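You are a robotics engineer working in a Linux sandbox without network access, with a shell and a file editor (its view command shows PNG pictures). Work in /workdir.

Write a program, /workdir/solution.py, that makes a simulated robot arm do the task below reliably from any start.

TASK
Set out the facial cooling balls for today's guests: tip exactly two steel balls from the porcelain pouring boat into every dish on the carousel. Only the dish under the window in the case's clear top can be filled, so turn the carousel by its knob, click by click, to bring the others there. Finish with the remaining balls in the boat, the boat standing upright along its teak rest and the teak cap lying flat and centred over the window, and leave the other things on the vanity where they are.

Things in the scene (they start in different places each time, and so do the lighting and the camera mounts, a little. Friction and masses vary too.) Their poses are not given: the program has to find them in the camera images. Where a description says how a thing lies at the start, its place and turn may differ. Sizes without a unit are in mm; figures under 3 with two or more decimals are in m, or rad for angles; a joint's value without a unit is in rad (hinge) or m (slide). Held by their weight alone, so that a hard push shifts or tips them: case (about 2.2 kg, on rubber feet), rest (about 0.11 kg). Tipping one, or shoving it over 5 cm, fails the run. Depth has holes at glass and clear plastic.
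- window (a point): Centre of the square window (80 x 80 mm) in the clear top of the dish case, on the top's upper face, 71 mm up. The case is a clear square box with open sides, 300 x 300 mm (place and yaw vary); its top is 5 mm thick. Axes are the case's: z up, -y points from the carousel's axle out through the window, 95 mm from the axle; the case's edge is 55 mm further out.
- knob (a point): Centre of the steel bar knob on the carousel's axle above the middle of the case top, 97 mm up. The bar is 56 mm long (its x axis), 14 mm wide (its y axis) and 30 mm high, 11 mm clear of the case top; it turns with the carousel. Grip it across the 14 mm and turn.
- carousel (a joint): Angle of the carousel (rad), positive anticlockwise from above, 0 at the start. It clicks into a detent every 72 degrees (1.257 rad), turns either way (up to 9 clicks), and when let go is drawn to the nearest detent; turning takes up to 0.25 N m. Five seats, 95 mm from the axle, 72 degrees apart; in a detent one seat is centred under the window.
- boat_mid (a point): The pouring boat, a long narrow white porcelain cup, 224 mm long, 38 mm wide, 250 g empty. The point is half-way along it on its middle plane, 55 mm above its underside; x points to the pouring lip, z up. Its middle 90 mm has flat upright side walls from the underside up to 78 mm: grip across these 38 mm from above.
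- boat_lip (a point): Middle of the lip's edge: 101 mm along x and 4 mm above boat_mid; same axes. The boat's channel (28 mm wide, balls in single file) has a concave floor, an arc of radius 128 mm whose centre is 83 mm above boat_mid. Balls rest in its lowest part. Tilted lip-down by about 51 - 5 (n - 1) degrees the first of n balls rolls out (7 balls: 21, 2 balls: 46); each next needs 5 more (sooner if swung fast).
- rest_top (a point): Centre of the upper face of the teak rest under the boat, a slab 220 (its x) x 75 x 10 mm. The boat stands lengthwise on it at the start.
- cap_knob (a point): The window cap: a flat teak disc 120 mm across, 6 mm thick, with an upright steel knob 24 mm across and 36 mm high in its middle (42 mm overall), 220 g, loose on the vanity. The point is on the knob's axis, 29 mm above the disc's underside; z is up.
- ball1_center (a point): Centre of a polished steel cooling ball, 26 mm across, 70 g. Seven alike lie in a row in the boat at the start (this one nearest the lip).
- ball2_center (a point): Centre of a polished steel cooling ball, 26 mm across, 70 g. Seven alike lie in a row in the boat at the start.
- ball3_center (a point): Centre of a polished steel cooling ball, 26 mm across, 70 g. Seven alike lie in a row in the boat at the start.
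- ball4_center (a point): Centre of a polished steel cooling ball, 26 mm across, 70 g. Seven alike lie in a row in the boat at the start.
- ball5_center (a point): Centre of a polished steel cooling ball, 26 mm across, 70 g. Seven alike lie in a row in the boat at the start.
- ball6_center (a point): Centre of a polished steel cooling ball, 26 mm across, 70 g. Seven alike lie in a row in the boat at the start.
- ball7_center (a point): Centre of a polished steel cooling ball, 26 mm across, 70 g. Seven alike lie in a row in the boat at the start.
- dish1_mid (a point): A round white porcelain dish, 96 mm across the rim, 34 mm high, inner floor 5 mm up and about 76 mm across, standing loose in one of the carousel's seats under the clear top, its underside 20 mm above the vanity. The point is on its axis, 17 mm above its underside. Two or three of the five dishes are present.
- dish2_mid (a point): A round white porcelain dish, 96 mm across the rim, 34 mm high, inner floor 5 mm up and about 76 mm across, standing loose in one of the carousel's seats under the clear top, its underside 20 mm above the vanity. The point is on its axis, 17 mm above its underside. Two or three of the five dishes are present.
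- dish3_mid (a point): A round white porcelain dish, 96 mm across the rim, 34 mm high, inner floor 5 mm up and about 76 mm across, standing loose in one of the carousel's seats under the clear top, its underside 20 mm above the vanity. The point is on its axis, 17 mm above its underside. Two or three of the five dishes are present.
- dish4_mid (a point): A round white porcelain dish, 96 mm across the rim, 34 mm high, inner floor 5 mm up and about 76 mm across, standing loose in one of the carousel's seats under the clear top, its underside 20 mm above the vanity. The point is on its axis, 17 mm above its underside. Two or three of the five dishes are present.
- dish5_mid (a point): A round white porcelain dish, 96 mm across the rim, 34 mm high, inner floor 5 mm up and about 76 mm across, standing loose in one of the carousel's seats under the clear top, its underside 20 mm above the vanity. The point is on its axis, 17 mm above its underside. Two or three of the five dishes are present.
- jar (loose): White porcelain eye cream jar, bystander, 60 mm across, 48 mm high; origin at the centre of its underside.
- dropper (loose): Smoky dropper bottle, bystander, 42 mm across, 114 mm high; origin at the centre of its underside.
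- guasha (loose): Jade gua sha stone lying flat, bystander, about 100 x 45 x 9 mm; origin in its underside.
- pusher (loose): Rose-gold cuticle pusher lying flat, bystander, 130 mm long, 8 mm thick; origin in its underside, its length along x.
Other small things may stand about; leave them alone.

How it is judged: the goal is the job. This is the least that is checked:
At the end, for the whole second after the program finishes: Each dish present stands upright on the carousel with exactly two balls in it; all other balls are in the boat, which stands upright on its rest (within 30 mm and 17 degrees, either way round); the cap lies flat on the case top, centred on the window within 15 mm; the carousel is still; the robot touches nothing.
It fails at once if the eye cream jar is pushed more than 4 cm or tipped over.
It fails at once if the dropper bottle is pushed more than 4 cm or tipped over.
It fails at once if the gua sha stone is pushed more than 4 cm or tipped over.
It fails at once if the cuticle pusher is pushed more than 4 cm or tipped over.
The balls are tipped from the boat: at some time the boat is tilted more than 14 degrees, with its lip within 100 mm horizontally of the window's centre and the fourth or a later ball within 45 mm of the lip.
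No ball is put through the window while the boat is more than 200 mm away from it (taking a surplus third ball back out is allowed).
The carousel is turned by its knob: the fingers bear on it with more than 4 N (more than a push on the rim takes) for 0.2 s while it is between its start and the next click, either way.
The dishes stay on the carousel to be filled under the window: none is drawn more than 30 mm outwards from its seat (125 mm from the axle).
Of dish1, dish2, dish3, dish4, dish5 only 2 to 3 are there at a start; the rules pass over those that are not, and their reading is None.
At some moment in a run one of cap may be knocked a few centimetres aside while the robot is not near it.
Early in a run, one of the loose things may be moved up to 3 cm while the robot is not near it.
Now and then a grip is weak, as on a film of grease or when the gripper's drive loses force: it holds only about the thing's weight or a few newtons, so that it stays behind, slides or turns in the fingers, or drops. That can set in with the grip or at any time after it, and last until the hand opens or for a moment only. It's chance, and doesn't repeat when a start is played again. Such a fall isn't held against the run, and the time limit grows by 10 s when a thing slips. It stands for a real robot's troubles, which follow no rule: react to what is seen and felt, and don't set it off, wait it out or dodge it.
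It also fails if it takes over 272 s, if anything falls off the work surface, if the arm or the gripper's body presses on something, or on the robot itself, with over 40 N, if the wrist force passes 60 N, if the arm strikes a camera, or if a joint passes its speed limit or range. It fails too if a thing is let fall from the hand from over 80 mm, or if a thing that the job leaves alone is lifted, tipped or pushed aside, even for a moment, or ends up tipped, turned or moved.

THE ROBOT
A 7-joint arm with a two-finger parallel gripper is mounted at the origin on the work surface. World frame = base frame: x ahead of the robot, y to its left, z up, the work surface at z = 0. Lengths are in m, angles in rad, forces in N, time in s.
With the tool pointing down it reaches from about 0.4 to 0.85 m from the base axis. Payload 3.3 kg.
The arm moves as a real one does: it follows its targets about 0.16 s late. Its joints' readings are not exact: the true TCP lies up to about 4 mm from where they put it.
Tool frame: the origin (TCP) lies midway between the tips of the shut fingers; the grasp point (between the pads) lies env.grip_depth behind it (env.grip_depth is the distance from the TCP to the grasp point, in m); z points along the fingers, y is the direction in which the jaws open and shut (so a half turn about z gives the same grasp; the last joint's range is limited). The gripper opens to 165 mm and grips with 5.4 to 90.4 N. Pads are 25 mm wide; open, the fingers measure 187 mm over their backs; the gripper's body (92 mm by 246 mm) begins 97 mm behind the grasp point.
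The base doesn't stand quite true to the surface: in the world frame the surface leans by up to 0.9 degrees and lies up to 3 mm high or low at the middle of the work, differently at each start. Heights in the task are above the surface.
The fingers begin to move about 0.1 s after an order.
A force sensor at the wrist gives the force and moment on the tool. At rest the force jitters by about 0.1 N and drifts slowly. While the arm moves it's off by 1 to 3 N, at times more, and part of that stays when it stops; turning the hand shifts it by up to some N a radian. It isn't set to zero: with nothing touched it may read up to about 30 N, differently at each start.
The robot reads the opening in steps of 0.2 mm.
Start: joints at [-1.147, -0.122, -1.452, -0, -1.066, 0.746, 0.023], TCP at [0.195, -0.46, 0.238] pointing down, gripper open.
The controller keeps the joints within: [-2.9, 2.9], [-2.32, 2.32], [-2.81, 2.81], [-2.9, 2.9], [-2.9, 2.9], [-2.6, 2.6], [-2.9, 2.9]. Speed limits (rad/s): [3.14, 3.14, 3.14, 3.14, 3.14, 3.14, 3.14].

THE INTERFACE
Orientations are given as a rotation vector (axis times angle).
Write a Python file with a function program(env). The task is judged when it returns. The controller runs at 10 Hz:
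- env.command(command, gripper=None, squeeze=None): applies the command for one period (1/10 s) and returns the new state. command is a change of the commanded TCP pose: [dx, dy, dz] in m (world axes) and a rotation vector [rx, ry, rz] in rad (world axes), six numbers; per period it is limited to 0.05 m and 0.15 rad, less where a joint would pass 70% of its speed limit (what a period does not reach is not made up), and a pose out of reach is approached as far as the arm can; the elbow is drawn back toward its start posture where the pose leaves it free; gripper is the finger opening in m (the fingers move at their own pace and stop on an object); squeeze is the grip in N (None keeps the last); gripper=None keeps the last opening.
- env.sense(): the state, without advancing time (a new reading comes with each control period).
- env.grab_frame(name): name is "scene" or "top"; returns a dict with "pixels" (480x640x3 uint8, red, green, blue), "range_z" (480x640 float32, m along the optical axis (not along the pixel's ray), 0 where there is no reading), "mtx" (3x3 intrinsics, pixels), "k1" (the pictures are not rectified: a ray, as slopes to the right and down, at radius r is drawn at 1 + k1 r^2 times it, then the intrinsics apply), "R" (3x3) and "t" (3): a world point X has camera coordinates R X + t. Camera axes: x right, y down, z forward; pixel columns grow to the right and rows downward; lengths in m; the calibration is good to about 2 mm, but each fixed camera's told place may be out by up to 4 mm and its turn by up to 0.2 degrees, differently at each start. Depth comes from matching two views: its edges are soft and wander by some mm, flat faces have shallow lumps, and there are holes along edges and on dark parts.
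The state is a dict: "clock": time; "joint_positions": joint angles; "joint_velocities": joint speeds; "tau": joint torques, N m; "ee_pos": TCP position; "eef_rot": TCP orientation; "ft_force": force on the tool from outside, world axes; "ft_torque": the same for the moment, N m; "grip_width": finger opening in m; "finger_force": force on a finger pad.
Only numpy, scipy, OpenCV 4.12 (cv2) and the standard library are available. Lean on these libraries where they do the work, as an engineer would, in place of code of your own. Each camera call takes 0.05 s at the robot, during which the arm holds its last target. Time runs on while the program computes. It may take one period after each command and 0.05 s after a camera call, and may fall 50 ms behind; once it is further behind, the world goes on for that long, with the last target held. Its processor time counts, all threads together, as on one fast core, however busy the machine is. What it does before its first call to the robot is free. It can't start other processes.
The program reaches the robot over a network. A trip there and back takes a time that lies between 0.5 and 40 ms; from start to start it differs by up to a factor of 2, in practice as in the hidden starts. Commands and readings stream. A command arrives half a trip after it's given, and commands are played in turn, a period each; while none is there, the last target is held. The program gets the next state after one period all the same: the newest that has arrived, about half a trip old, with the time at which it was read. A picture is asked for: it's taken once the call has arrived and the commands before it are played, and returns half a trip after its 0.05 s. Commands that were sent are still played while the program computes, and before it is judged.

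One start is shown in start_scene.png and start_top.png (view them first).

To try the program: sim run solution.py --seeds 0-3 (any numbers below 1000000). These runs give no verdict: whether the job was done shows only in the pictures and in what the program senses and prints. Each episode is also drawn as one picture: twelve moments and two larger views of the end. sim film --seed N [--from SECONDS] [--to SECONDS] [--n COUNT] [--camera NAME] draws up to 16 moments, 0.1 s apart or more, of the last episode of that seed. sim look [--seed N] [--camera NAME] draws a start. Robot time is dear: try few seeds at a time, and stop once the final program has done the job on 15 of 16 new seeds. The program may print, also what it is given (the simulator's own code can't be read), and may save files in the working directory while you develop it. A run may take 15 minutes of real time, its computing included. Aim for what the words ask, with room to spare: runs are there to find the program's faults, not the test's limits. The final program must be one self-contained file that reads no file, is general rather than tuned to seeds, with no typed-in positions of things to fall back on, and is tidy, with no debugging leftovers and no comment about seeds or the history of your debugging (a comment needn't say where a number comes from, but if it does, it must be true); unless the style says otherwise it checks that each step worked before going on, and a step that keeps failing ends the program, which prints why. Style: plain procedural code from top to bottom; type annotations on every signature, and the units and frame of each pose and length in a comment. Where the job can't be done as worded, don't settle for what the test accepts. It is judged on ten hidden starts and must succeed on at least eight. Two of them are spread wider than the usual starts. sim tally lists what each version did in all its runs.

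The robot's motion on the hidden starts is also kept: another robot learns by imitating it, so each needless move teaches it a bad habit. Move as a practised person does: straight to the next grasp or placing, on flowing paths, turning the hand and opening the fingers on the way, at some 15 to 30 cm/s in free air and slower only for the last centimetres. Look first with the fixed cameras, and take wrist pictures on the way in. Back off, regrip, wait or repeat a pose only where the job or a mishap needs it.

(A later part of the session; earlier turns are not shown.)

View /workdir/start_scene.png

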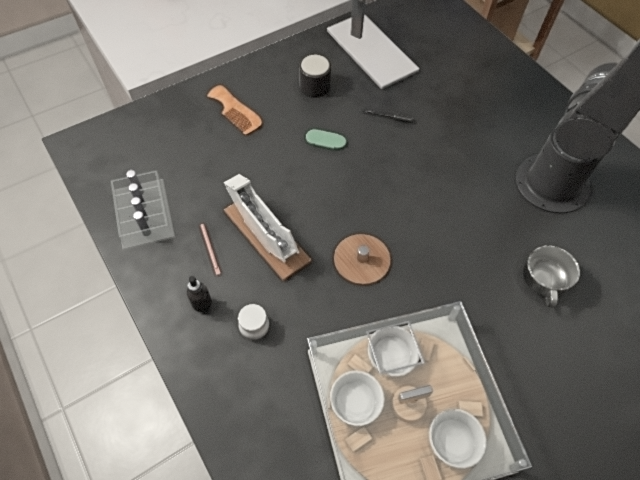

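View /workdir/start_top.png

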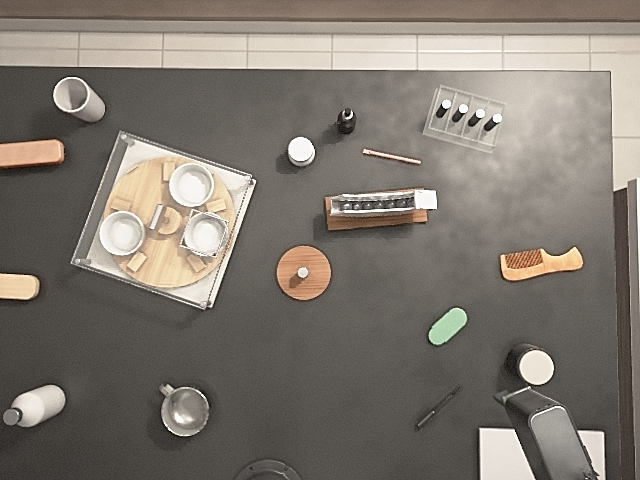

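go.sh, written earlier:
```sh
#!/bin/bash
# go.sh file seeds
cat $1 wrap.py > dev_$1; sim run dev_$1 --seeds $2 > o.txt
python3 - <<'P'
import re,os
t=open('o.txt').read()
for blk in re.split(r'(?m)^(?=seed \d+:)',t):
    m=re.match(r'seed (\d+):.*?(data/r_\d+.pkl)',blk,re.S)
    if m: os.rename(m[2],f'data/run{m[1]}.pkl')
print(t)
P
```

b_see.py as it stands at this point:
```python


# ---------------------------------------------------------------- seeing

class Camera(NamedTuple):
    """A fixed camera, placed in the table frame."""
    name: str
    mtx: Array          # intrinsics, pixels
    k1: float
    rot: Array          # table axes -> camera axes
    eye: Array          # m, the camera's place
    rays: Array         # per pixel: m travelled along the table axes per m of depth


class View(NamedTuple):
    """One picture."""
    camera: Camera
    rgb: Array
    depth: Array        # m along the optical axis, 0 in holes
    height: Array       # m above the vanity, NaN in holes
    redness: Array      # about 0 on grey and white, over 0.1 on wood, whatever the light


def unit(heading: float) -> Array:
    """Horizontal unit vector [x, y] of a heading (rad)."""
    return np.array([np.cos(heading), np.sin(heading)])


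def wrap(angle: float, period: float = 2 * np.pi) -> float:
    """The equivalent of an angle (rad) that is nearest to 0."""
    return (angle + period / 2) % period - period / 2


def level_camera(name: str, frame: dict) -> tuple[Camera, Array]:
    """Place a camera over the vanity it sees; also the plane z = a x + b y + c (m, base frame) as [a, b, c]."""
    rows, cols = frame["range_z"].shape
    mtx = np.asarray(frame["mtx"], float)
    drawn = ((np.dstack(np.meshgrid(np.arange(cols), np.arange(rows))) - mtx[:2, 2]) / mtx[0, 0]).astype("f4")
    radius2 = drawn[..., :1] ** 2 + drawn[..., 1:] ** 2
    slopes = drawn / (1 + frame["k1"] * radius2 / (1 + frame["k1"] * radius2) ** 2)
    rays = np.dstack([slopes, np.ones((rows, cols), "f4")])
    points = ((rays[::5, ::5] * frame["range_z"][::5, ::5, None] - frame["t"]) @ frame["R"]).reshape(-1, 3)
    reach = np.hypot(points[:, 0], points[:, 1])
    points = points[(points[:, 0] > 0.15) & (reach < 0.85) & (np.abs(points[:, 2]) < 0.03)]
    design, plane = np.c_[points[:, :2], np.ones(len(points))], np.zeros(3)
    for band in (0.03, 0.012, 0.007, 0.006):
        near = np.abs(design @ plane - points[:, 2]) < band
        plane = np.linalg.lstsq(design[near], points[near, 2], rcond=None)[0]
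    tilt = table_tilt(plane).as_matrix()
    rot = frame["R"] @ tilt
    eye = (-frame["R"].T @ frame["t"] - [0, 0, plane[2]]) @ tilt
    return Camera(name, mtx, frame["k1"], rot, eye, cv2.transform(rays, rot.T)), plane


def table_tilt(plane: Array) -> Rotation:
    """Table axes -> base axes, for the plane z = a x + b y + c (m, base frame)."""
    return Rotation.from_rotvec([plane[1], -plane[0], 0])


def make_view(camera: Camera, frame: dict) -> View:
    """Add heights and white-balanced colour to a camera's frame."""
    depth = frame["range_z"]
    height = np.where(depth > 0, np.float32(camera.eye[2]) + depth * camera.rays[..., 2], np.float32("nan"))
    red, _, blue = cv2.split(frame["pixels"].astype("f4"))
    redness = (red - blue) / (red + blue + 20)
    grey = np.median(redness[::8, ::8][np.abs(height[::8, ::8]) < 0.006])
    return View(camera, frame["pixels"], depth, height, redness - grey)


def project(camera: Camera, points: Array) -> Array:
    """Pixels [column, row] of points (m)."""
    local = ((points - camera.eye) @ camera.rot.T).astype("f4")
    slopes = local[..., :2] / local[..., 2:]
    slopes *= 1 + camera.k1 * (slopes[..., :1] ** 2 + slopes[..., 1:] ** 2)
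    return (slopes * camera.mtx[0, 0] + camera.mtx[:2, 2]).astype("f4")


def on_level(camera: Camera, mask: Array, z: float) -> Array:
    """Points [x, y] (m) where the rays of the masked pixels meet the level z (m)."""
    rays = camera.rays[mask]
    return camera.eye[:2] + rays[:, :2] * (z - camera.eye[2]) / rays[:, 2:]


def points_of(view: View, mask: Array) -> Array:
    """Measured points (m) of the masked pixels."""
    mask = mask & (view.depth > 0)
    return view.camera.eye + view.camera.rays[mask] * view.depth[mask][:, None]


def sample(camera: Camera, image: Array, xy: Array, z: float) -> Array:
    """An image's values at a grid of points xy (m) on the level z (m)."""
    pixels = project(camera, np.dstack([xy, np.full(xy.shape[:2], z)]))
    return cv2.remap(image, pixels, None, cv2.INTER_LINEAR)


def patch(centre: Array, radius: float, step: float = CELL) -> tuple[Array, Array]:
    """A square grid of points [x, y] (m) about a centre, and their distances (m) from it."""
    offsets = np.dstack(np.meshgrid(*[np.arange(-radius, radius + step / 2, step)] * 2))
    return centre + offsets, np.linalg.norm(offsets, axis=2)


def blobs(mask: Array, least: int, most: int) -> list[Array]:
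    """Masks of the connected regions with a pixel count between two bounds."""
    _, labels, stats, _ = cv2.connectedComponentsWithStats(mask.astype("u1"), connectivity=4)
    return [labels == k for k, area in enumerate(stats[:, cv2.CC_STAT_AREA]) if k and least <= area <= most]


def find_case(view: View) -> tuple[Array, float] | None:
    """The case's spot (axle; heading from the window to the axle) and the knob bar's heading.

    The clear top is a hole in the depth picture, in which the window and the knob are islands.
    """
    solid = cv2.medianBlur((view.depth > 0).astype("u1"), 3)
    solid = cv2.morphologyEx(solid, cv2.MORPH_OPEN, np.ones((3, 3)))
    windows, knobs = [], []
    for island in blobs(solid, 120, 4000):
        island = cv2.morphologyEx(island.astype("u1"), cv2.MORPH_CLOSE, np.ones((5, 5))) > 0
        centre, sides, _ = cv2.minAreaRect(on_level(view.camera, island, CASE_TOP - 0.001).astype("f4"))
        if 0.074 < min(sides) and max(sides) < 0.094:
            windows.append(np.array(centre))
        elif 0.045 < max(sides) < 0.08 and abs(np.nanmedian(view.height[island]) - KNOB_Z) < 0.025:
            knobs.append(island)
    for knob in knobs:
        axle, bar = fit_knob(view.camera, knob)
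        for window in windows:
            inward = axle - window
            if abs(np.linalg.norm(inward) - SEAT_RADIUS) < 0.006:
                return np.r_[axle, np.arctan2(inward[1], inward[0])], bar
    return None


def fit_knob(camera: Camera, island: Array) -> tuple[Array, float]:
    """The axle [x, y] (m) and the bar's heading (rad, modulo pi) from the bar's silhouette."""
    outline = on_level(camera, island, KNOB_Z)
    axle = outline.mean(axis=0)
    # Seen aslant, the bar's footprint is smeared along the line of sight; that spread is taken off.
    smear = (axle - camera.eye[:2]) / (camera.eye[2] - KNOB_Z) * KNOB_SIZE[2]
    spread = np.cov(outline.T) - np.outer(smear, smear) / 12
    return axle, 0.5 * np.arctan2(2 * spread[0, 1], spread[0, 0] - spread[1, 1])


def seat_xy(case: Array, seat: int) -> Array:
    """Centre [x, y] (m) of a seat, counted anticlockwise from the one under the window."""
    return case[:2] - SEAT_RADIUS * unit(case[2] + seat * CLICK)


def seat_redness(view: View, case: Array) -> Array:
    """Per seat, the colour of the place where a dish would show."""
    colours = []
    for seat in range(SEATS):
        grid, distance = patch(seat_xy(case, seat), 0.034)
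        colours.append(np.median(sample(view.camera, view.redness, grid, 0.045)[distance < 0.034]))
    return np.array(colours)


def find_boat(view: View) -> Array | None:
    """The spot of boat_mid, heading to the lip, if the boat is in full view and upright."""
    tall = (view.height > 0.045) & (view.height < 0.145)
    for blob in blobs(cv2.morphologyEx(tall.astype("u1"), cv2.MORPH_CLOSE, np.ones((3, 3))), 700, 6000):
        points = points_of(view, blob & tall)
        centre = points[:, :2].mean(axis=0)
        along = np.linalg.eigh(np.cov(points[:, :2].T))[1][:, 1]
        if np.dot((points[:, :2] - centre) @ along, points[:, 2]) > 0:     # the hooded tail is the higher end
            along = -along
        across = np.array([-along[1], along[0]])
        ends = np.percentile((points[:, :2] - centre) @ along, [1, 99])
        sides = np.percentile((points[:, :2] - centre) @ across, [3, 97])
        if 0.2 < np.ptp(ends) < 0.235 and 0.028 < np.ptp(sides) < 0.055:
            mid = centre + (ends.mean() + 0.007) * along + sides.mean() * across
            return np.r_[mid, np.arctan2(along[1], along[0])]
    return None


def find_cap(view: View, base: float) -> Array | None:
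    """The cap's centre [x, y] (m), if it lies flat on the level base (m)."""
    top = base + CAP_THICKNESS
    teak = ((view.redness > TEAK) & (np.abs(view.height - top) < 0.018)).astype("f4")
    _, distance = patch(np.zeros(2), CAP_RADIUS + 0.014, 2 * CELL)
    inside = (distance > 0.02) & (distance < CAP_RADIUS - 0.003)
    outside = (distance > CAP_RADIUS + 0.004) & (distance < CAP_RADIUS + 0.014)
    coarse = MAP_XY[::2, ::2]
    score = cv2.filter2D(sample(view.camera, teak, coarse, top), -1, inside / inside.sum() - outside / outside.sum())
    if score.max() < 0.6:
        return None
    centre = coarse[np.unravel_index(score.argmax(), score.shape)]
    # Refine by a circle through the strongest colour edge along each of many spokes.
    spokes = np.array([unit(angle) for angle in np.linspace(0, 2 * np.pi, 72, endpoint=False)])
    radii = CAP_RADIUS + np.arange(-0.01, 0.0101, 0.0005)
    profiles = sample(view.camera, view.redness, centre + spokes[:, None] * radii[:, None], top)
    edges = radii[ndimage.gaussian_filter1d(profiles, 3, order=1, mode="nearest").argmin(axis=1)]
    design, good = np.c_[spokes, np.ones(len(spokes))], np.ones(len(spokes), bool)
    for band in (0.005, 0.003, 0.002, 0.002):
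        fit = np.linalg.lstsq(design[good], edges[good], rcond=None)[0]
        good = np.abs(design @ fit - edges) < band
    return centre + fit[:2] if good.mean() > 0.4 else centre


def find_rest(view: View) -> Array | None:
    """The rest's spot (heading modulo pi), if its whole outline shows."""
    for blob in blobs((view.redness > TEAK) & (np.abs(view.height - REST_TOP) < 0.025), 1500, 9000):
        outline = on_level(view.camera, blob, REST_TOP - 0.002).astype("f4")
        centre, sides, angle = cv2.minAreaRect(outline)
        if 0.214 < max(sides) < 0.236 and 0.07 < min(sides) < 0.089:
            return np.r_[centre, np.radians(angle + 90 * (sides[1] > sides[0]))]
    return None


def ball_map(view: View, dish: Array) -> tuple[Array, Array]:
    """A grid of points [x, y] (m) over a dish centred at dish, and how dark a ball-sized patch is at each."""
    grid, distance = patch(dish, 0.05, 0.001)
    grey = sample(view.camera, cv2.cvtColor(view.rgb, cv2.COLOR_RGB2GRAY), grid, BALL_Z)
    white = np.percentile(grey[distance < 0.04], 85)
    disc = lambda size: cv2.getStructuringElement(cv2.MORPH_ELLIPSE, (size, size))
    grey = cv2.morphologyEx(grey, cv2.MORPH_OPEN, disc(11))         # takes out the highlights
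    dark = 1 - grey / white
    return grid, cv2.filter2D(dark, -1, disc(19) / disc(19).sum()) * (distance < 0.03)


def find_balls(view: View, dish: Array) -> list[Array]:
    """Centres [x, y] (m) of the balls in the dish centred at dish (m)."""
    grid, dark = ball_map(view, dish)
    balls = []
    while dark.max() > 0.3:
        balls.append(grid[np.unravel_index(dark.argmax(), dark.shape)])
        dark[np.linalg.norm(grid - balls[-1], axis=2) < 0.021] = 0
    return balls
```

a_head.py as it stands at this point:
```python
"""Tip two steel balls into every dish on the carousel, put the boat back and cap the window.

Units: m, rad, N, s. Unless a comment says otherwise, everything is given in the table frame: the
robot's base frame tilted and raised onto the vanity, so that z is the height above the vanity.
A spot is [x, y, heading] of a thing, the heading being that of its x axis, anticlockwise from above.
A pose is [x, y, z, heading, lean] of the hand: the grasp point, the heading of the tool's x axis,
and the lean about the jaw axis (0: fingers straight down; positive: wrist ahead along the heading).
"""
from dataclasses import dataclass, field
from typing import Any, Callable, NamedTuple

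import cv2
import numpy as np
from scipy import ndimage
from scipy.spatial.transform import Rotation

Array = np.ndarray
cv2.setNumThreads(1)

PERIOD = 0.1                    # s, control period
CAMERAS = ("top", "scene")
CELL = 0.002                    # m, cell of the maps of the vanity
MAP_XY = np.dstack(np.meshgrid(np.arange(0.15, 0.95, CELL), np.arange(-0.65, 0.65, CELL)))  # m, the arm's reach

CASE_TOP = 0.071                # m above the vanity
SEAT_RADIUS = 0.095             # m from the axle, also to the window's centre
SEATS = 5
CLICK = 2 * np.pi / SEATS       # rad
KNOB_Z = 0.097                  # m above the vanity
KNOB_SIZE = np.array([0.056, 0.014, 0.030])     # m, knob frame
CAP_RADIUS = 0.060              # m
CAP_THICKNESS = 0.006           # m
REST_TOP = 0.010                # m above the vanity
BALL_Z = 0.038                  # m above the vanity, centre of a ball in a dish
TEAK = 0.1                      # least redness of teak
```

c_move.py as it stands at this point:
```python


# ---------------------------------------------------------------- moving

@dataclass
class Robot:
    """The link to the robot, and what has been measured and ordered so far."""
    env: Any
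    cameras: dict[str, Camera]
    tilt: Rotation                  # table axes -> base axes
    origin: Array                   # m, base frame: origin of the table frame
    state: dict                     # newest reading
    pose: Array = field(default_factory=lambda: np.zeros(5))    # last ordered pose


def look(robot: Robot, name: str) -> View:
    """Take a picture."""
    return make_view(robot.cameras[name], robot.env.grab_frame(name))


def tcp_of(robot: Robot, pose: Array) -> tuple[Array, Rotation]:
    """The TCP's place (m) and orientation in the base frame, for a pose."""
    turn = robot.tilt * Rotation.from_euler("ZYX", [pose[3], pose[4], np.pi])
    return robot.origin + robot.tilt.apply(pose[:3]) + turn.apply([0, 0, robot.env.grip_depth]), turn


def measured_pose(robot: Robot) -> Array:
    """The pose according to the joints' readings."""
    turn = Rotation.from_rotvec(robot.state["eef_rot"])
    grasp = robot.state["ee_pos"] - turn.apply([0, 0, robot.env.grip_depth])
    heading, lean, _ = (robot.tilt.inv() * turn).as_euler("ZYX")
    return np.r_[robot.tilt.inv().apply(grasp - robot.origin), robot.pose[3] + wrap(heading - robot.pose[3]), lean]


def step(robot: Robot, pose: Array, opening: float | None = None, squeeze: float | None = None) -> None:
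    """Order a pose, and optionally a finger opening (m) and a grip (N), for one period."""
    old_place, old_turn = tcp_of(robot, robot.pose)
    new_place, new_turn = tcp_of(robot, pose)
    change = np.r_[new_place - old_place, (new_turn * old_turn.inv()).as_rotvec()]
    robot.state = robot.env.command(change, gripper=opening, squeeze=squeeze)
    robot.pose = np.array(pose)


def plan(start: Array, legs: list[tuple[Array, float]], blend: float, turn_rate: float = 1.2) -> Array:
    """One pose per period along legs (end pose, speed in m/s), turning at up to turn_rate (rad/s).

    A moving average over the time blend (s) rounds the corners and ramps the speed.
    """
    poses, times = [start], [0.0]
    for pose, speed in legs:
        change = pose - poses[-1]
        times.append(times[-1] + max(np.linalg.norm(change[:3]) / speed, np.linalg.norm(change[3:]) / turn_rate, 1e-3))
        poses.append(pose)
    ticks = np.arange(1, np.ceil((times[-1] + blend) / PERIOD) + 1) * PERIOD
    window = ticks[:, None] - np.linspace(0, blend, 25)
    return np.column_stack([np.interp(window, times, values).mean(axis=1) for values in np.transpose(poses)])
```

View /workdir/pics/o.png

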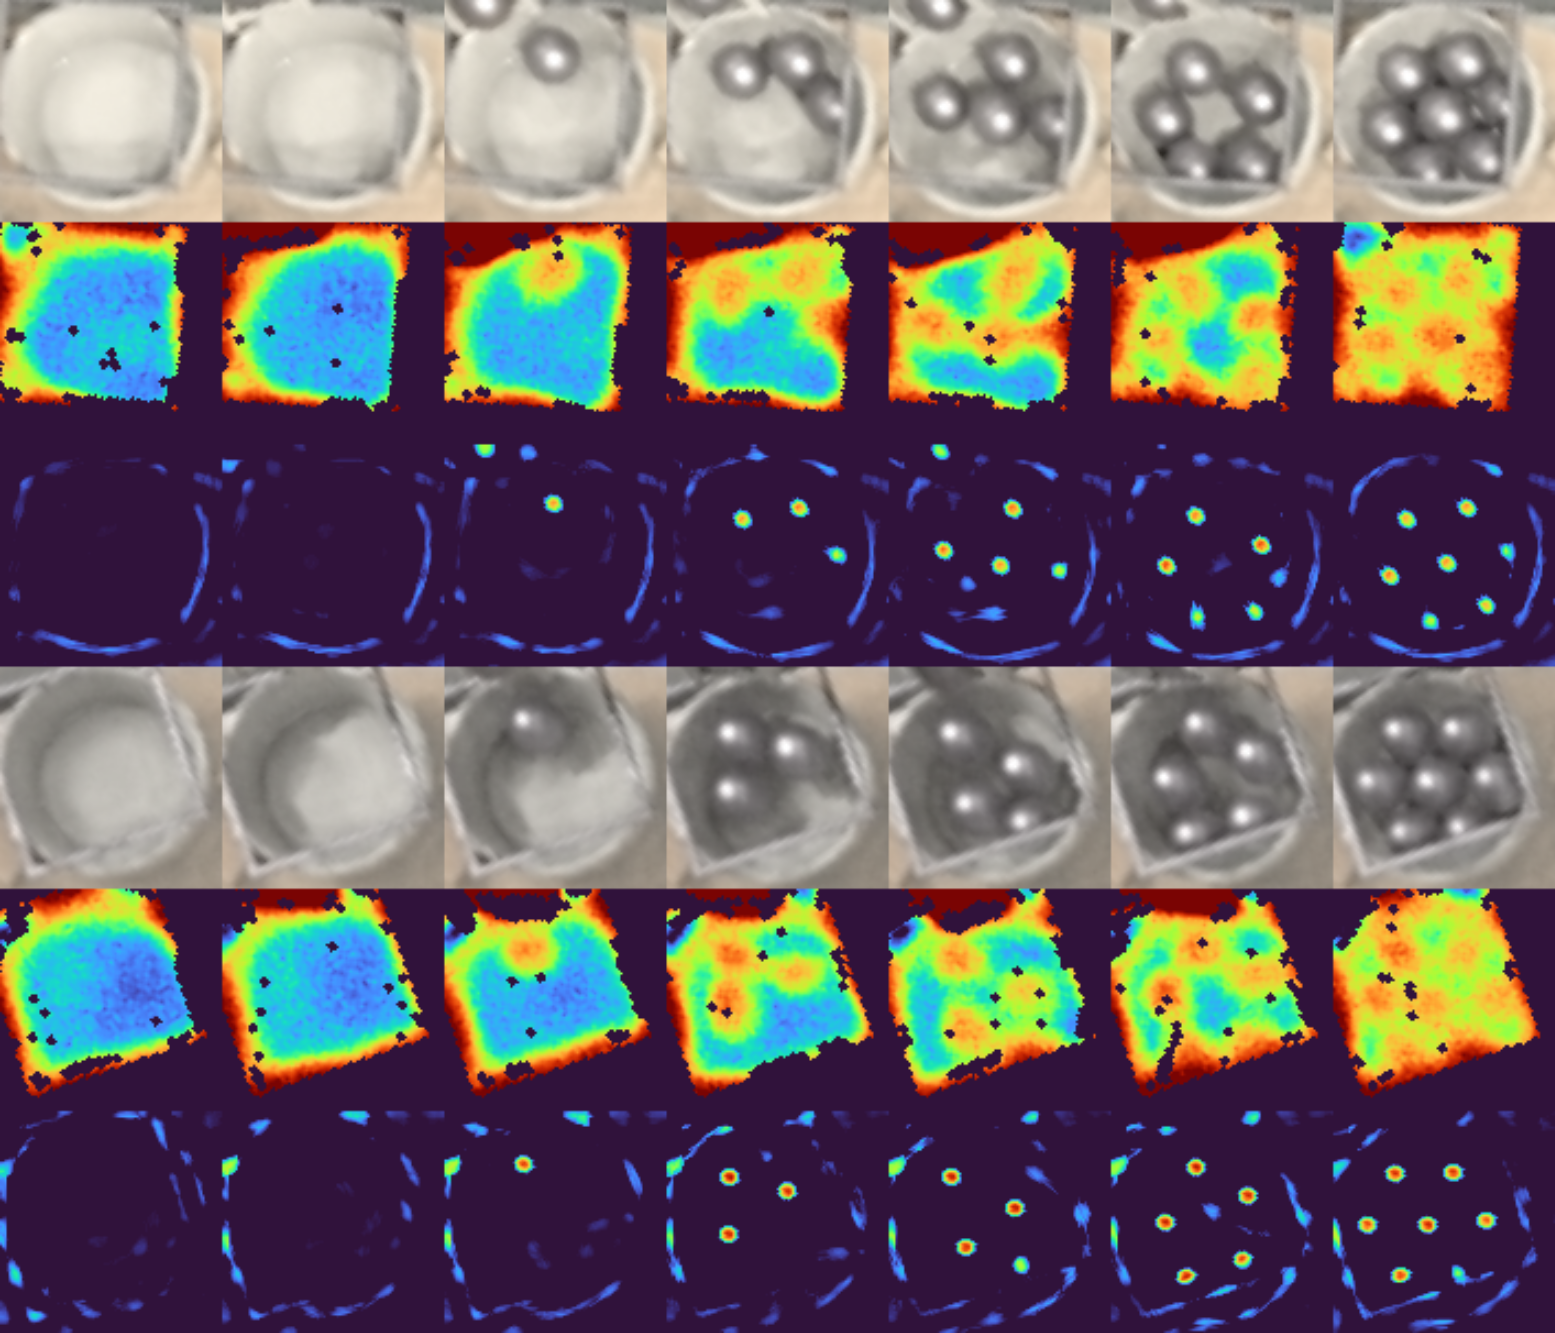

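```bash
cd /workdir; python3 - <<'E'
s=open('b_see.py').read()
s=s[:s.index('def ball_map')]+'''def glint_map(view: View, dish: Array) -> tuple[Array, Array]:
    """A grid of points [x, y] (m) over the dish centred at dish, and how far each outshines a ring around it."""
    grid, distance = patch(dish, 0.045, 0.001)
    grey = sample(view.camera, cv2.cvtColor(view.rgb, cv2.COLOR_RGB2GRAY), grid, BALL_Z + 0.01).astype("f4")
    grey = cv2.GaussianBlur(grey, (0, 0), 1.3) + 1
    ring = [np.roll(grey, np.round(8 * unit(angle)).astype(int), (0, 1)) for angle in np.arange(16) * np.pi / 8]
    return grid, (1 - np.sort(ring, axis=0)[-3] / grey) * (distance < 0.034)


def find_balls(view: View, dish: Array) -> list[Array]:
    """Places [x, y] (m) of the balls in the dish centred at dish (m), each found by its highlight."""
    grid, glint = glint_map(view, dish)
    balls = []
    while glint.max() > 0.2:
        balls.append(grid[np.unravel_index(glint.argmax(), glint.shape)])
        glint[np.linalg.norm(grid - balls[-1], axis=2) < 0.02] = 0
    return balls
'''
open('b_see.py','w').write(s)
s=open('a_head.py').read()
s=s.replace('from dataclasses import dataclass, field','from dataclasses import dataclass\nfrom itertools import permutations')
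s+='''
BALLS = 7                       # in the boat at the start
BALLS_PER_DISH = 2
BALL_WEIGHT = 0.69              # N
BOAT_WEIGHT = 2.45              # N, empty
CAP_WEIGHT = 2.16               # N
BOAT_WIDTH = 0.038              # m
BOAT_MID_Z = 0.055              # m above the boat's underside
LIP = np.array([0.101, 0.004])                          # m, [x, z] in the boat frame
ARC_CENTRE = np.array([0.0, 0.083])                     # m, [x, z] in the boat frame
HULL = np.array([[0.105, -0.003], [0.045, -0.055]])     # m, [x, z] in the boat frame: corners of its underside
CAP_GRIP_Z = 0.030              # m above the cap's underside

START_TCP = np.array([0.195, -0.46, 0.238])             # m, base frame: the controller's target at the start
WRIST_RANGE = 2.8               # rad, usable part of the last joint's range
UP = np.array([0, 0, 1.0, 0, 0])                        # a pose's change per m of lift
HOVER_Z = 0.16                  # m above the vanity: the fingers pass over everything
FAST, MEDIUM, SLOW = 0.28, 0.15, 0.03                   # m/s
BACK_LEAN = np.radians(20)      # the hand takes the boat leaning back, so it pours near upright and hides no dish
TRIES = 4                       # of any step
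'''
open('a_head.py','w').write(s)
s=open('c_move.py').read()
s=s.replace('''    state: dict                     # newest reading
    pose: Array = field(default_factory=lambda: np.zeros(5))    # last ordered pose
''','''    states: list[dict]              # all readings, the newest last
    pose: Array                     # last ordered pose


class Failure(Exception):
    """A step that keeps failing; it ends the program."""
''').replace('robot.state["','robot.states[-1]["').replace('robot.state = robot.env.command(change, gripper=opening, squeeze=squeeze)','robot.states.append(robot.env.command(change, gripper=opening, squeeze=squeeze))')
s+='''

def follow(robot: Robot, path: Array, opening: float | None = None,
           stop: Callable[[], bool] | None = None) -> bool:
    """Run along a planned path, setting the finger opening (m) on the way. False if stop() ended it early."""
    for pose in path:
        step(robot, pose, opening)
        if stop is not None and stop():
            return False
    return True


def force(robot: Robot, samples: int = 1) -> Array:
    """Mean of the newest wrist force readings (N, base axes), sensor offset included."""
    return np.mean([state["ft_force"] for state in robot.states[-samples:]], axis=0)


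def wrist_allows(xy: Array, heading: float) -> bool:
    """Whether the last joint can give the hand this heading (rad) above the point xy (m)."""
    return abs(np.pi - heading + np.arctan2(xy[1], xy[0])) < WRIST_RANGE


def grasp_headings(xy: Array, heading: float, end_xy: Array, turn: float) -> list[float]:
    """The half-turn equivalents of a heading at xy (m) that leave room to turn (rad) on the way to end_xy (m)."""
    options = heading % np.pi + np.pi * np.arange(-1, 3)
    return [option for option in options if wrist_allows(xy, option) and wrist_allows(end_xy, option + turn)]


def reach(robot: Robot, grasp: Array, opening: float) -> bool:
    """Bring the open fingers (m) over and down to a grasp pose. False, and back up, if they land on something."""
    above = np.r_[grasp[:2], HOVER_Z, grasp[3:]]
    legs = [(above, FAST), (grasp + 0.015 * UP, 0.2), (grasp, 0.08)]
    if robot.pose[2] < HOVER_Z - 0.01:
        legs.insert(0, (np.r_[robot.pose[:2], HOVER_Z, robot.pose[3:]], FAST))
    free = force(robot)
    if follow(robot, plan(robot.pose, legs, 0.5), opening, lambda: force(robot)[2] - free[2] > 12):
        return True
    step(robot, measured_pose(robot) + 0.01 * UP)
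    follow(robot, plan(robot.pose, [(above, MEDIUM)], 0.3))
    return False


def grip(robot: Robot, width: float, squeeze: float) -> bool:
    """Shut the fingers with a force (N). True if they bear firmly on something of the given width (m)."""
    for _ in range(8):
        step(robot, robot.pose, 0.0, squeeze)
        if robot.states[-1]["finger_force"] > 0.8 * squeeze and abs(robot.states[-1]["grip_width"] - width) < 0.003:
            return True
    return False


def release(robot: Robot, opening: float) -> None:
    """Open the fingers (m) and wait until they are off the thing."""
    held = robot.states[-1]["grip_width"]
    for _ in range(8):
        step(robot, robot.pose, opening)
        if robot.states[-1]["grip_width"] > min(held + 0.004, opening - 0.002):
            return


def set_down(robot: Robot, legs: list[tuple[Array, float]], blend: float, width: float) -> bool:
    """Carry a thing of a width (m) along legs, the last straight down, until it lands. False if it is lost."""
    path = plan(robot.pose, legs, blend, 0.9)
    floor = legs[-1][0]
    for pose in np.vstack([path, [floor] * 3]):
        low = pose[2] < floor[2] + 0.04 and np.linalg.norm(pose[:2] - floor[:2]) < 0.01
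        step(robot, pose, None, 25 if low else None)        # a lighter grip gives way instead of pressing
        if robot.states[-1]["grip_width"] < width - 0.008:
            return False
        carried = np.median([state["ft_force"][2] for state in robot.states[-12:-2]])
        if low and force(robot)[2] - carried > 4.5:
            step(robot, np.r_[pose[:2], measured_pose(robot)[2], pose[3:]])
            break
    return True
'''
open('c_move.py','w').write(s)
E
cat > d_task.py <<'E'


# ---------------------------------------------------------------- the scene

@dataclass
class Scene:
    """What is known of the things on the vanity."""
    case: Array         # spot: axle; heading from the window to the axle
    bar: float          # rad, heading of the knob's bar at the start, relative to the case's
    clicks: int         # the carousel's turn since the start, modulo SEATS
    dishes: dict[int, int]      # balls in each dish, by its seat at the start
    boat: Array         # spot of boat_mid
    rest: Array         # spot
    cap: Array          # m, the cap's centre [x, y] and the level it lies on
    tall: Array         # m, points [x, y] of other things that a carried boat could hit


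def connect(env: Any) -> tuple[Robot, list[View]]:
    """Set up the table frame and both cameras from the first pictures, which are also returned."""
    frames = {name: env.grab_frame(name) for name in CAMERAS}
    cameras, planes = zip(*(level_camera(name, frames[name]) for name in CAMERAS))
    plane = np.mean(planes, axis=0)
    views = [make_view(camera, frames[camera.name]) for camera in cameras]
    cases = [find_case(view) for view in views]
    if all(case is not None for case in cases):         # each camera is off by some mm: they meet half-way
        axle = np.mean([case[0][:2] for case in cases], axis=0)
        for camera, case in zip(cameras, cases):
            camera.eye[:2] += axle - case[0][:2]
    robot = Robot(env, dict(zip(CAMERAS, cameras)), table_tilt(plane), np.array([0, 0, plane[2]]),
                  [env.sense()], np.array([0, 0, 0, np.pi, 0]))
    robot.pose = measured_pose(robot)
    sag = START_TCP - robot.states[-1]["ee_pos"]
    if np.linalg.norm(sag) < 0.008:
        robot.pose[:3] += sag
    return robot, views


def first(results: list) -> Any:
    """The first result that is not None, else None."""
    return next((result for result in results if result is not None), None)


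def survey(views: list[View]) -> Scene:
    """Find everything in the first pictures."""
    sightings = [(view, found) for view in views if (found := find_case(view)) is not None]
    boat = first([find_boat(view) for view in views])
    cap = first([find_cap(view, 0.0) for view in views])
    if not sightings or boat is None or cap is None:
        raise Failure("the case, the boat or the cap cannot be seen")
    case, bar = sightings[0][1]
    colours = np.mean([seat_redness(view, found[0]) for view, found in sightings], axis=0)
    seats = np.argsort(colours)
    count = 3 if colours[seats[2]] < (colours[seats[1]] + colours[seats[3]]) / 2 else 2
    tall = points_of(views[0], (views[0].height > 0.065) & (views[0].height < 0.2))[::4, :2]
    tall = tall[(np.linalg.norm(tall - case[:2], axis=1) > 0.22) & (distance_to_boat(tall, boat) > 0.035)]
    return Scene(case, bar - case[2], 0, {int(seat): 0 for seat in seats[:count]}, boat, boat, np.r_[cap, 0], tall)


def distance_to_boat(points: Array, spot: Array) -> Array:
    """Distances (m) of points [x, y] from the middle line of a boat at a spot."""
    offsets = points - spot[:2]
    along = np.clip(offsets @ unit(spot[2]), -0.12, 0.105)
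    return np.linalg.norm(offsets - along[:, None] * unit(spot[2]), axis=1)


def update_case(robot: Robot, scene: Scene) -> None:
    """Read the case's place and the carousel's turn from whichever camera sees them."""
    for name in reversed(CAMERAS):
        found = find_case(look(robot, name))
        if found is not None:
            scene.case, bar = found
            errors = [abs(wrap(bar - scene.case[2] - scene.bar - clicks * CLICK, np.pi)) for clicks in range(SEATS)]
            scene.clicks = int(np.argmin(errors))
            return
    print("the case is hidden; going by the turn that was felt")


def update_boat(robot: Robot, scene: Scene) -> bool:
    """Find the boat anew. False if no camera sees it standing."""
    for name in CAMERAS:
        boat = find_boat(look(robot, name))
        if boat is not None:
            scene.boat = boat
            return True
    return False


def update_cap(robot: Robot, scene: Scene, levels: tuple[float, ...]) -> bool:
    """Find the cap anew, on one of the levels (m). False if no camera sees it."""
    for name in reversed(CAMERAS):
        view = look(robot, name)
        for level in levels:
            centre = find_cap(view, level)
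            if centre is not None:
                scene.cap = np.r_[centre, level]
                return True
    return False


# ---------------------------------------------------------------- the carousel

def clicks_between(turned: int, seat: int) -> int:
    """The shortest signed turn (clicks) that takes a carousel so far turned to having a start seat at the window."""
    return (-seat - turned + 2) % SEATS - 2


def filling_order(scene: Scene) -> tuple[int, ...]:
    """The dishes' seats in the order with the fewest grasps of the knob, then the fewest clicks."""
    def cost(order: tuple[int, ...]) -> tuple[int, int]:
        turns = [clicks_between(-before, seat) for before, seat in zip((0, *order), order)]
        return np.count_nonzero(turns), np.abs(turns).sum()
    return min(permutations(scene.dishes), key=cost)


def turn_knob(robot: Robot, scene: Scene, clicks: int) -> None:
    """Turn the carousel by so many clicks anticlockwise, or by one if the wrist has no room for more."""
    axle, bar = scene.case[:2], scene.case[2] + scene.bar + scene.clicks * CLICK
    if not grasp_headings(axle, bar, axle, clicks * CLICK):
        clicks = int(np.sign(clicks))
    heading = min(grasp_headings(axle, bar, axle, clicks * CLICK), key=lambda option: abs(option - robot.pose[3]))
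    if not reach(robot, np.r_[axle, KNOB_Z + 0.002, heading, 0], 0.05):
        update_case(robot, scene)
        return
    step(robot, robot.pose)
    free = force(robot, 3)
    if grip(robot, KNOB_SIZE[1], 50):
        give = np.zeros(5)          # m: the hand yields to the axle instead of dragging the case
        path = plan(robot.pose, [(robot.pose + [0, 0, 0, clicks * CLICK, 0], SLOW)], 0.4, 1.1)
        for pose in np.vstack([path, [path[-1]] * 2]):
            push = force(robot) - free
            give[:3] += 6e-5 * (push - np.clip(push, -2, 2))
            step(robot, pose + give)
        if robot.states[-1]["grip_width"] < KNOB_SIZE[1] + 0.004:
            scene.clicks = (scene.clicks + clicks) % SEATS
    step(robot, robot.pose, 0.05)
    update_boat(robot, scene)
    release(robot, 0.05)


# ---------------------------------------------------------------- the boat

class Hold(NamedTuple):
    """How the hand has the boat."""
    turn: float         # rad, the hand's heading less the boat's: a multiple of pi
    side: int           # 1 if the tool's x axis points to the lip, -1 if to the tail


def tilted(point: Array, tilt: float) -> Array:
    """Points [x, z] of the boat frame as [ahead, up] (m) from boat_mid, the boat tilted lip-down (rad)."""
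    return point @ np.array([[np.cos(tilt), -np.sin(tilt)], [np.sin(tilt), np.cos(tilt)]])


def boat_pose(hold: Hold, spot: Array, z: float, tilt: float = 0.0) -> Array:
    """The hand's pose for boat_mid at a spot and a height (m), the boat tilted lip-down (rad)."""
    return np.r_[spot[:2], z, spot[2] + hold.turn, hold.side * (tilt - BACK_LEAN)]


def pouring_spot(scene: Scene, heading: float, tilt: float) -> Array:
    """The spot of boat_mid that puts the lip where a ball falls through the middle of the window."""
    return np.r_[seat_xy(scene.case, 0) - unit(heading) * (0.018 + tilted(LIP, tilt)[0]), heading]


def pouring_pose(scene: Scene, hold: Hold, heading: float, tilt: float) -> Array:
    """The hand's pose for pouring along a heading at a tilt (rad), with the hull just clear of the case."""
    return boat_pose(hold, pouring_spot(scene, heading, tilt), CASE_TOP + 0.013 - tilted(HULL, tilt)[:, 1].min(), tilt)


def spill_tilt(balls: int) -> float:
    """The tilt (rad) at which the first of so many balls rolls out."""
    return np.radians(50 - 5 * (balls - 1))


def plan_carry(scene: Scene) -> tuple[float, float]:
    """The heading (rad) to pour along and the height (m) to carry boat_mid at, both clear of tall things."""
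    def clearance(heading: float) -> float:
        spots = np.linspace(scene.boat, pouring_spot(scene, heading, 0.0), 8)
        return min(distance_to_boat(scene.tall, spot).min(initial=0.075) for spot in spots)
    square = scene.boat[2] + wrap(scene.case[2] - scene.boat[2])
    heading = min(square + np.radians(np.arange(-24, 25, 4)),
                  key=lambda option: abs(option - scene.boat[2]) - 30 * clearance(option))
    return heading, BOAT_MID_Z + (CASE_TOP + 0.013 if clearance(heading) > 0.055 else 0.13)


def balls_in_boat(scene: Scene) -> int:
    """The balls not yet in a dish."""
    return BALLS - sum(scene.dishes.values())


def pitch_moment(robot: Robot, hold: Hold) -> float:
    """The moment (N m) about the jaw axis, lip-down positive, less its steady change with the hand's lean."""
    pose = measured_pose(robot)
    axis = np.r_[unit(pose[3] + np.pi / 2), 0]
    return hold.side * (robot.states[-1]["ft_torque"] @ axis + 2.4 * pose[4])


def tip_out_ball(robot: Robot, scene: Scene, hold: Hold, heading: float, tilt: float, expected: float) -> tuple[float, float]:
    """Tilt on from tilt, creeping from just short of the expected tilt (rad), until a ball is felt to go.

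    The row behind it swings up to the lip within half a second, so the lip is raised at once.
    Returns the tilt (rad) that was reached and the weight (N) that the boat lost.
    """
    creep, creep_from = np.radians(2.5), expected - np.radians(2.5)
    start = robot.pose - pouring_pose(scene, hold, heading, tilt)
    rate, moments, loads = 0.0, [], []
    while tilt < expected + np.radians(4):
        rate = min(rate + np.radians(3), creep + 2.5 * max(creep_from - tilt, 0), np.radians(15))
        tilt += rate * PERIOD
        start *= 0.7
        step(robot, pouring_pose(scene, hold, heading, tilt) + start)
        moments.append(pitch_moment(robot, hold))
        loads.append(force(robot)[2])
        if len(loads) > 5 and rate < 1.5 * creep:
            if moments[-1] - np.median(moments[-5:-1]) > 0.028 or loads[-1] - np.median(loads[-7:-1]) > 0.5:
                break
    # Turning about the centre of the channel's arc raises the lip without swinging the balls.
    poured = robot.pose
    for back in np.radians([3.5, 5, 5, 5, 5, 5, 5, 5]):
        shift = tilted(ARC_CENTRE, tilt) - tilted(ARC_CENTRE, tilt - back)
        step(robot, poured + np.r_[shift[0] * unit(heading), max(shift[1], 0) + 0.003, 0, -hold.side * back])
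    return tilt, force(robot, 4)[2] - np.median(loads[-8:-1])


def pour(robot: Robot, scene: Scene, hold: Hold, heading: float, tilt: float, seat: int) -> None:
    """From a tilt (rad) at the window, tip balls out one by one until the dish of a seat has its share."""
    expected = spill_tilt(balls_in_boat(scene))
    for _ in range(2 * TRIES):
        reached, lost = tip_out_ball(robot, scene, hold, heading, tilt, expected)
        seen = len(find_balls(look(robot, "scene"), seat_xy(scene.case, 0)))
        gone = max(seen - scene.dishes[seat], int(lost > 0.5))
        print("DBG tip", round(np.degrees(expected), 1), round(np.degrees(reached), 1), "lost", round(lost, 2), "seen", seen)
        scene.dishes[seat] += gone
        if scene.dishes[seat] >= BALLS_PER_DISH:
            return
        tilt = reached - np.radians(5)
        expected = reached + np.radians(4.5) if gone else max(expected, reached + np.radians(1))


def fill_dish(robot: Robot, scene: Scene, seat: int) -> None:
    """One go at the dish of a seat: take the boat, pour, and stand the boat on its rest again."""
    heading, carry_z = plan_carry(scene)
    options = grasp_headings(scene.boat[:2], scene.boat[2], seat_xy(scene.case, 0), heading - scene.boat[2])
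    turn = min(options, key=lambda option: abs(option - robot.pose[3])) - scene.boat[2]
    hold = Hold(turn, round(np.cos(turn)))
    if not reach(robot, boat_pose(hold, scene.boat, REST_TOP + BOAT_MID_Z), 0.075):
        return
    update_case(robot, scene)
    if clicks_between(scene.clicks, seat):
        return
    free = force(robot, 3)
    if not grip(robot, BOAT_WIDTH, 80):
        release(robot, 0.075)
        return
    tilt = spill_tilt(balls_in_boat(scene)) - np.radians(11)
    ready = pouring_pose(scene, hold, heading, tilt)
    legs = [(boat_pose(hold, scene.boat, carry_z), MEDIUM), (ready, 0.2)]
    follow(robot, plan(robot.pose, legs, 0.8, 0.5))
    step(robot, robot.pose)
    rest = find_rest(look(robot, "scene"))
    print("DBG rest", rest, scene.boat, force(robot, 2) - free)
    if rest is not None:
        scene.rest = rest
    pour(robot, scene, hold, heading, tilt, seat)
    home = np.r_[scene.rest[:2], scene.boat[2] + wrap(scene.rest[2] - scene.boat[2], np.pi)]
    landed = boat_pose(hold, home, REST_TOP + BOAT_MID_Z)
    legs = [(boat_pose(hold, home, carry_z), 0.22), (landed + 0.008 * UP, MEDIUM), (landed - 0.008 * UP, SLOW)]
    set_down(robot, legs, 0.7, BOAT_WIDTH)
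    scene.boat = home
    step(robot, robot.pose, 0.075)
    print("DBG after", [len(find_balls(look(robot, name), seat_xy(scene.case, 0))) for name in CAMERAS])
    release(robot, 0.075)


# ---------------------------------------------------------------- the cap

def cap_window(robot: Robot, scene: Scene) -> None:
    """One go at laying the cap over the window."""
    window = seat_xy(scene.case, 0)
    options = grasp_headings(scene.cap[:2], scene.boat[2] + np.pi / 2, window, 0.0)
    heading = min(options, key=lambda option: abs(option - robot.pose[3]))
    grasp = np.r_[scene.cap[:2], scene.cap[2] + CAP_GRIP_Z, heading, 0]
    if reach(robot, grasp, 0.07) and grip(robot, 0.024, 50):
        landed = np.r_[window, CASE_TOP + CAP_GRIP_Z, heading, 0]
        over = landed + 0.035 * UP
        legs = [(np.r_[grasp[:2], over[2:]], 0.2), (over, 0.25), (landed + 0.008 * UP, 0.1), (landed - 0.008 * UP, SLOW)]
        set_down(robot, legs, 0.5, 0.024)
    release(robot, 0.07)
    away = np.r_[robot.pose[:2] - 0.1 * unit(scene.case[2]), HOVER_Z + 0.05, robot.pose[3:]]
    follow(robot, plan(robot.pose, [(np.r_[robot.pose[:2], HOVER_Z, robot.pose[3:]], 0.2), (away, FAST)], 0.5))


# ---------------------------------------------------------------- the job

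def do_job(env: Any) -> None:
    """Fill every dish, then cap the window."""
    robot, views = connect(env)
    scene = survey(views)
    print("DBG", scene.case, scene.dishes, filling_order(scene), scene.boat, scene.cap, plan_carry(scene))
    for seat in filling_order(scene):
        for _ in range(TRIES):
            for _ in range(TRIES):
                if clicks_between(scene.clicks, seat):
                    turn_knob(robot, scene, clicks_between(scene.clicks, seat))
            fill_dish(robot, scene, seat)
            if scene.dishes[seat] >= BALLS_PER_DISH:
                break
    print("DBG cap", update_cap(robot, scene, (0.0,)), scene.cap)
    cap_window(robot, scene)
    print("DBG cap", update_cap(robot, scene, (CASE_TOP, 0.0)), scene.cap[:2] - seat_xy(scene.case, 0), scene.dishes)


def program(env: Any) -> None:
    """Do the job, or print why it cannot be done."""
    try:
        do_job(env)
    except Failure as failure:
        print(f"Stopped: {failure}")
E
cat a_head.py b_see.py c_move.py d_task.py > solution.py; time ./go.sh solution.py 0-3
```

```text
seed 0: ran (54.47 s, 0.13 s of it while the program computed)
  peaks (forces smoothed over 0.04 s; joint_speed as a share of its limit): {'wrist_N': 21.75, 'joint_speed': 0.63}
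  printed:
       0.2 DBG [0.5779 0.1856 1.1794] {3: 0, 2: 0} (3, 2) [ 0.5705 -0.1425  1.6539] [ 0.4524 -0.2673  0.    ] (np.float64(1.5983145423358285), 0.13899999999999998)
      12.7 DBG rest None [ 0.5707 -0.1431  1.6641] [ 0.1768  0.2557 -7.0033]
      14.8 DBG tip 20.0 17.9 lost -0.23 seen 0
      18.0 DBG tip 20.0 21.3 lost -0.11 seen 0
      20.0 DBG tip 22.3 21.0 lost 0.82 seen 1
      22.8 DBG tip 25.5 25.3 lost 0.53 seen 2
      25.0 DBG after [2, 2]
      36.3 DBG rest None [ 0.5729 -0.1379  1.6288] [-0.1827  0.477  -5.5836]
      39.6 DBG tip 30.0 30.9 lost 0.46 seen 1
      42.4 DBG tip 35.4 35.2 lost 0.44 seen 2
      44.6 DBG after [2, 2]
      44.9 DBG cap False [ 0.4524 -0.2673  0.    ]
      53.0 DBG cap True [-0.0003 -0.0025] {3: 2, 2: 2}
    data/r_1217751.pkl
seed 1: ran (58.14 s, 0.13 s of it while the program computed)
  peaks (forces smoothed over 0.04 s; joint_speed as a share of its limit): {'wrist_N': 15.52, 'joint_speed': 0.39}
  printed:
       0.2 DBG [0.5702 0.2315 1.9243] {3: 0, 1: 0} (1, 3) [ 0.5859 -0.2917  1.592 ] [ 0.4052 -0.1393  0.    ] (np.float64(1.5752347640594924), 0.13899999999999998)
      13.2 DBG rest None [ 0.5869 -0.2911  1.5894] [-0.2388  0.3991 -6.1758]
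      15.5 DBG tip 20.0 18.4 lost -0.12 seen 0
      18.4 DBG tip 20.0 21.0 lost 0.92 seen 1
      21.2 DBG tip 25.5 25.3 lost 0.68 seen 2
      24.3 DBG after [2, 2]
      39.2 DBG rest None [ 0.5869 -0.29    1.587 ] [-0.4125  1.3423 -5.3167]
      41.5 DBG tip 30.0 28.4 lost 0.94 seen 1
      45.1 DBG tip 32.9 34.7 lost 0.38 seen 2
      48.3 DBG after [2, 2]
      48.5 DBG cap True [ 0.3787 -0.1746  0.    ]
      56.6 DBG cap True [0.0015 0.0034] {3: 2, 1: 2}
    data/r_1010468.pkl
seed 2: ran (53.95 s, 0.16 s of it while the program computed)
  peaks (forces smoothed over 0.04 s; joint_speed as a share of its limit): {'wrist_N': 9.65, 'joint_speed': 0.45}
  printed:
       0.2 DBG [0.5581 0.1901 1.2436] {2: 0, 1: 0} (1, 2) [ 0.5516 -0.3511  1.3736] [ 0.4288 -0.288   0.    ] (np.float64(1.383264672154467), 0.13899999999999998)
      13.2 DBG rest [ 0.5496 -0.354   1.391 ] [ 0.5521 -0.3523  1.3919] [-0.045   0.8502 -7.1057]
      16.7 DBG tip 20.0 21.4 lost 0.62 seen 1
      19.3 DBG tip 25.9 25.5 lost 0.33 seen 2
      22.6 DBG after [2, 2]
      36.3 DBG rest [ 0.5493 -0.3538  1.3958] [ 0.5555 -0.3543  1.3655] [-0.5017 -0.0533 -6.1798]
      38.2 DBG tip 30.0 27.6 lost 0.31 seen 0
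      41.1 DBG tip 30.0 30.5 lost 0.82 seen 1
      43.3 DBG tip 35.0 33.4 lost 0.78 seen 2
      46.6 DBG after [2, 2]
      46.8 DBG cap True [ 0.4287 -0.2874  0.    ]
      52.4 DBG cap True [-0.0661 -0.409 ] {2: 2, 1: 2}
    data/r_1340289.pkl
seed 3: ran (68.38 s, 0.08 s of it while the program computed)
  peaks (forces smoothed over 0.04 s; joint_speed as a share of its limit): {'wrist_N': 21.02, 'joint_speed': 0.58}
  printed:
       0.2 DBG [0.5452 0.1823 1.6439] {2: 0, 4: 0, 0: 0} (0, 4, 2) [ 0.6436 -0.2262  1.3339] [ 0.513  -0.1791  0.    ] (np.float64(1.3646218835417911), 0.13899999999999998)
       6.4 DBG rest [ 0.6465 -0.2298  1.3276] [ 0.6436 -0.2262  1.3339] [-0.0932  0.4382 -6.9619]
       9.8 DBG tip 20.0 21.4 lost 1.13 seen 1
      12.5 DBG tip 25.9 25.5 lost 0.76 seen 2
      15.3 DBG after [2, 2]
      27.0 DBG rest [ 0.6467 -0.2296  1.3264] [ 0.6481 -0.2296  1.3175] [-0.4219 -0.424  -5.9913]
      29.5 DBG tip 30.0 28.9 lost 0.92 seen 1
      33.0 DBG tip 33.4 35.0 lost 0.81 seen 2
      35.8 DBG after [2, 2]
      49.7 DBG rest [ 0.6466 -0.2297  1.3262] [ 0.6503 -0.2273  1.3132] [-0.387  -0.3654 -4.4526]
      52.5 DBG tip 40.0 39.9 lost 0.56 seen 1
      56.2 DBG tip 44.4 46.5 lost 0.62 seen 2
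      59.1 DBG after [2, 2]
      59.2 DBG cap True [ 0.4694 -0.1843  0.    ]
      66.9 DBG cap True [-0.0019 -0.003 ] {2: 2, 4: 2, 0: 2}
    data/r_1100363.pkl
seed 0 drawn, picture: /workdir/pics/film_22_0.png
seed 1 drawn, picture: /workdir/pics/film_22_1.png
seed 2 drawn, picture: /workdir/pics/film_22_2.png
seed 3 drawn, picture: /workdir/pics/film_22_3.png
4 run


real	3m0.725s
user	0m0.103s
sys	0m0.015s
```

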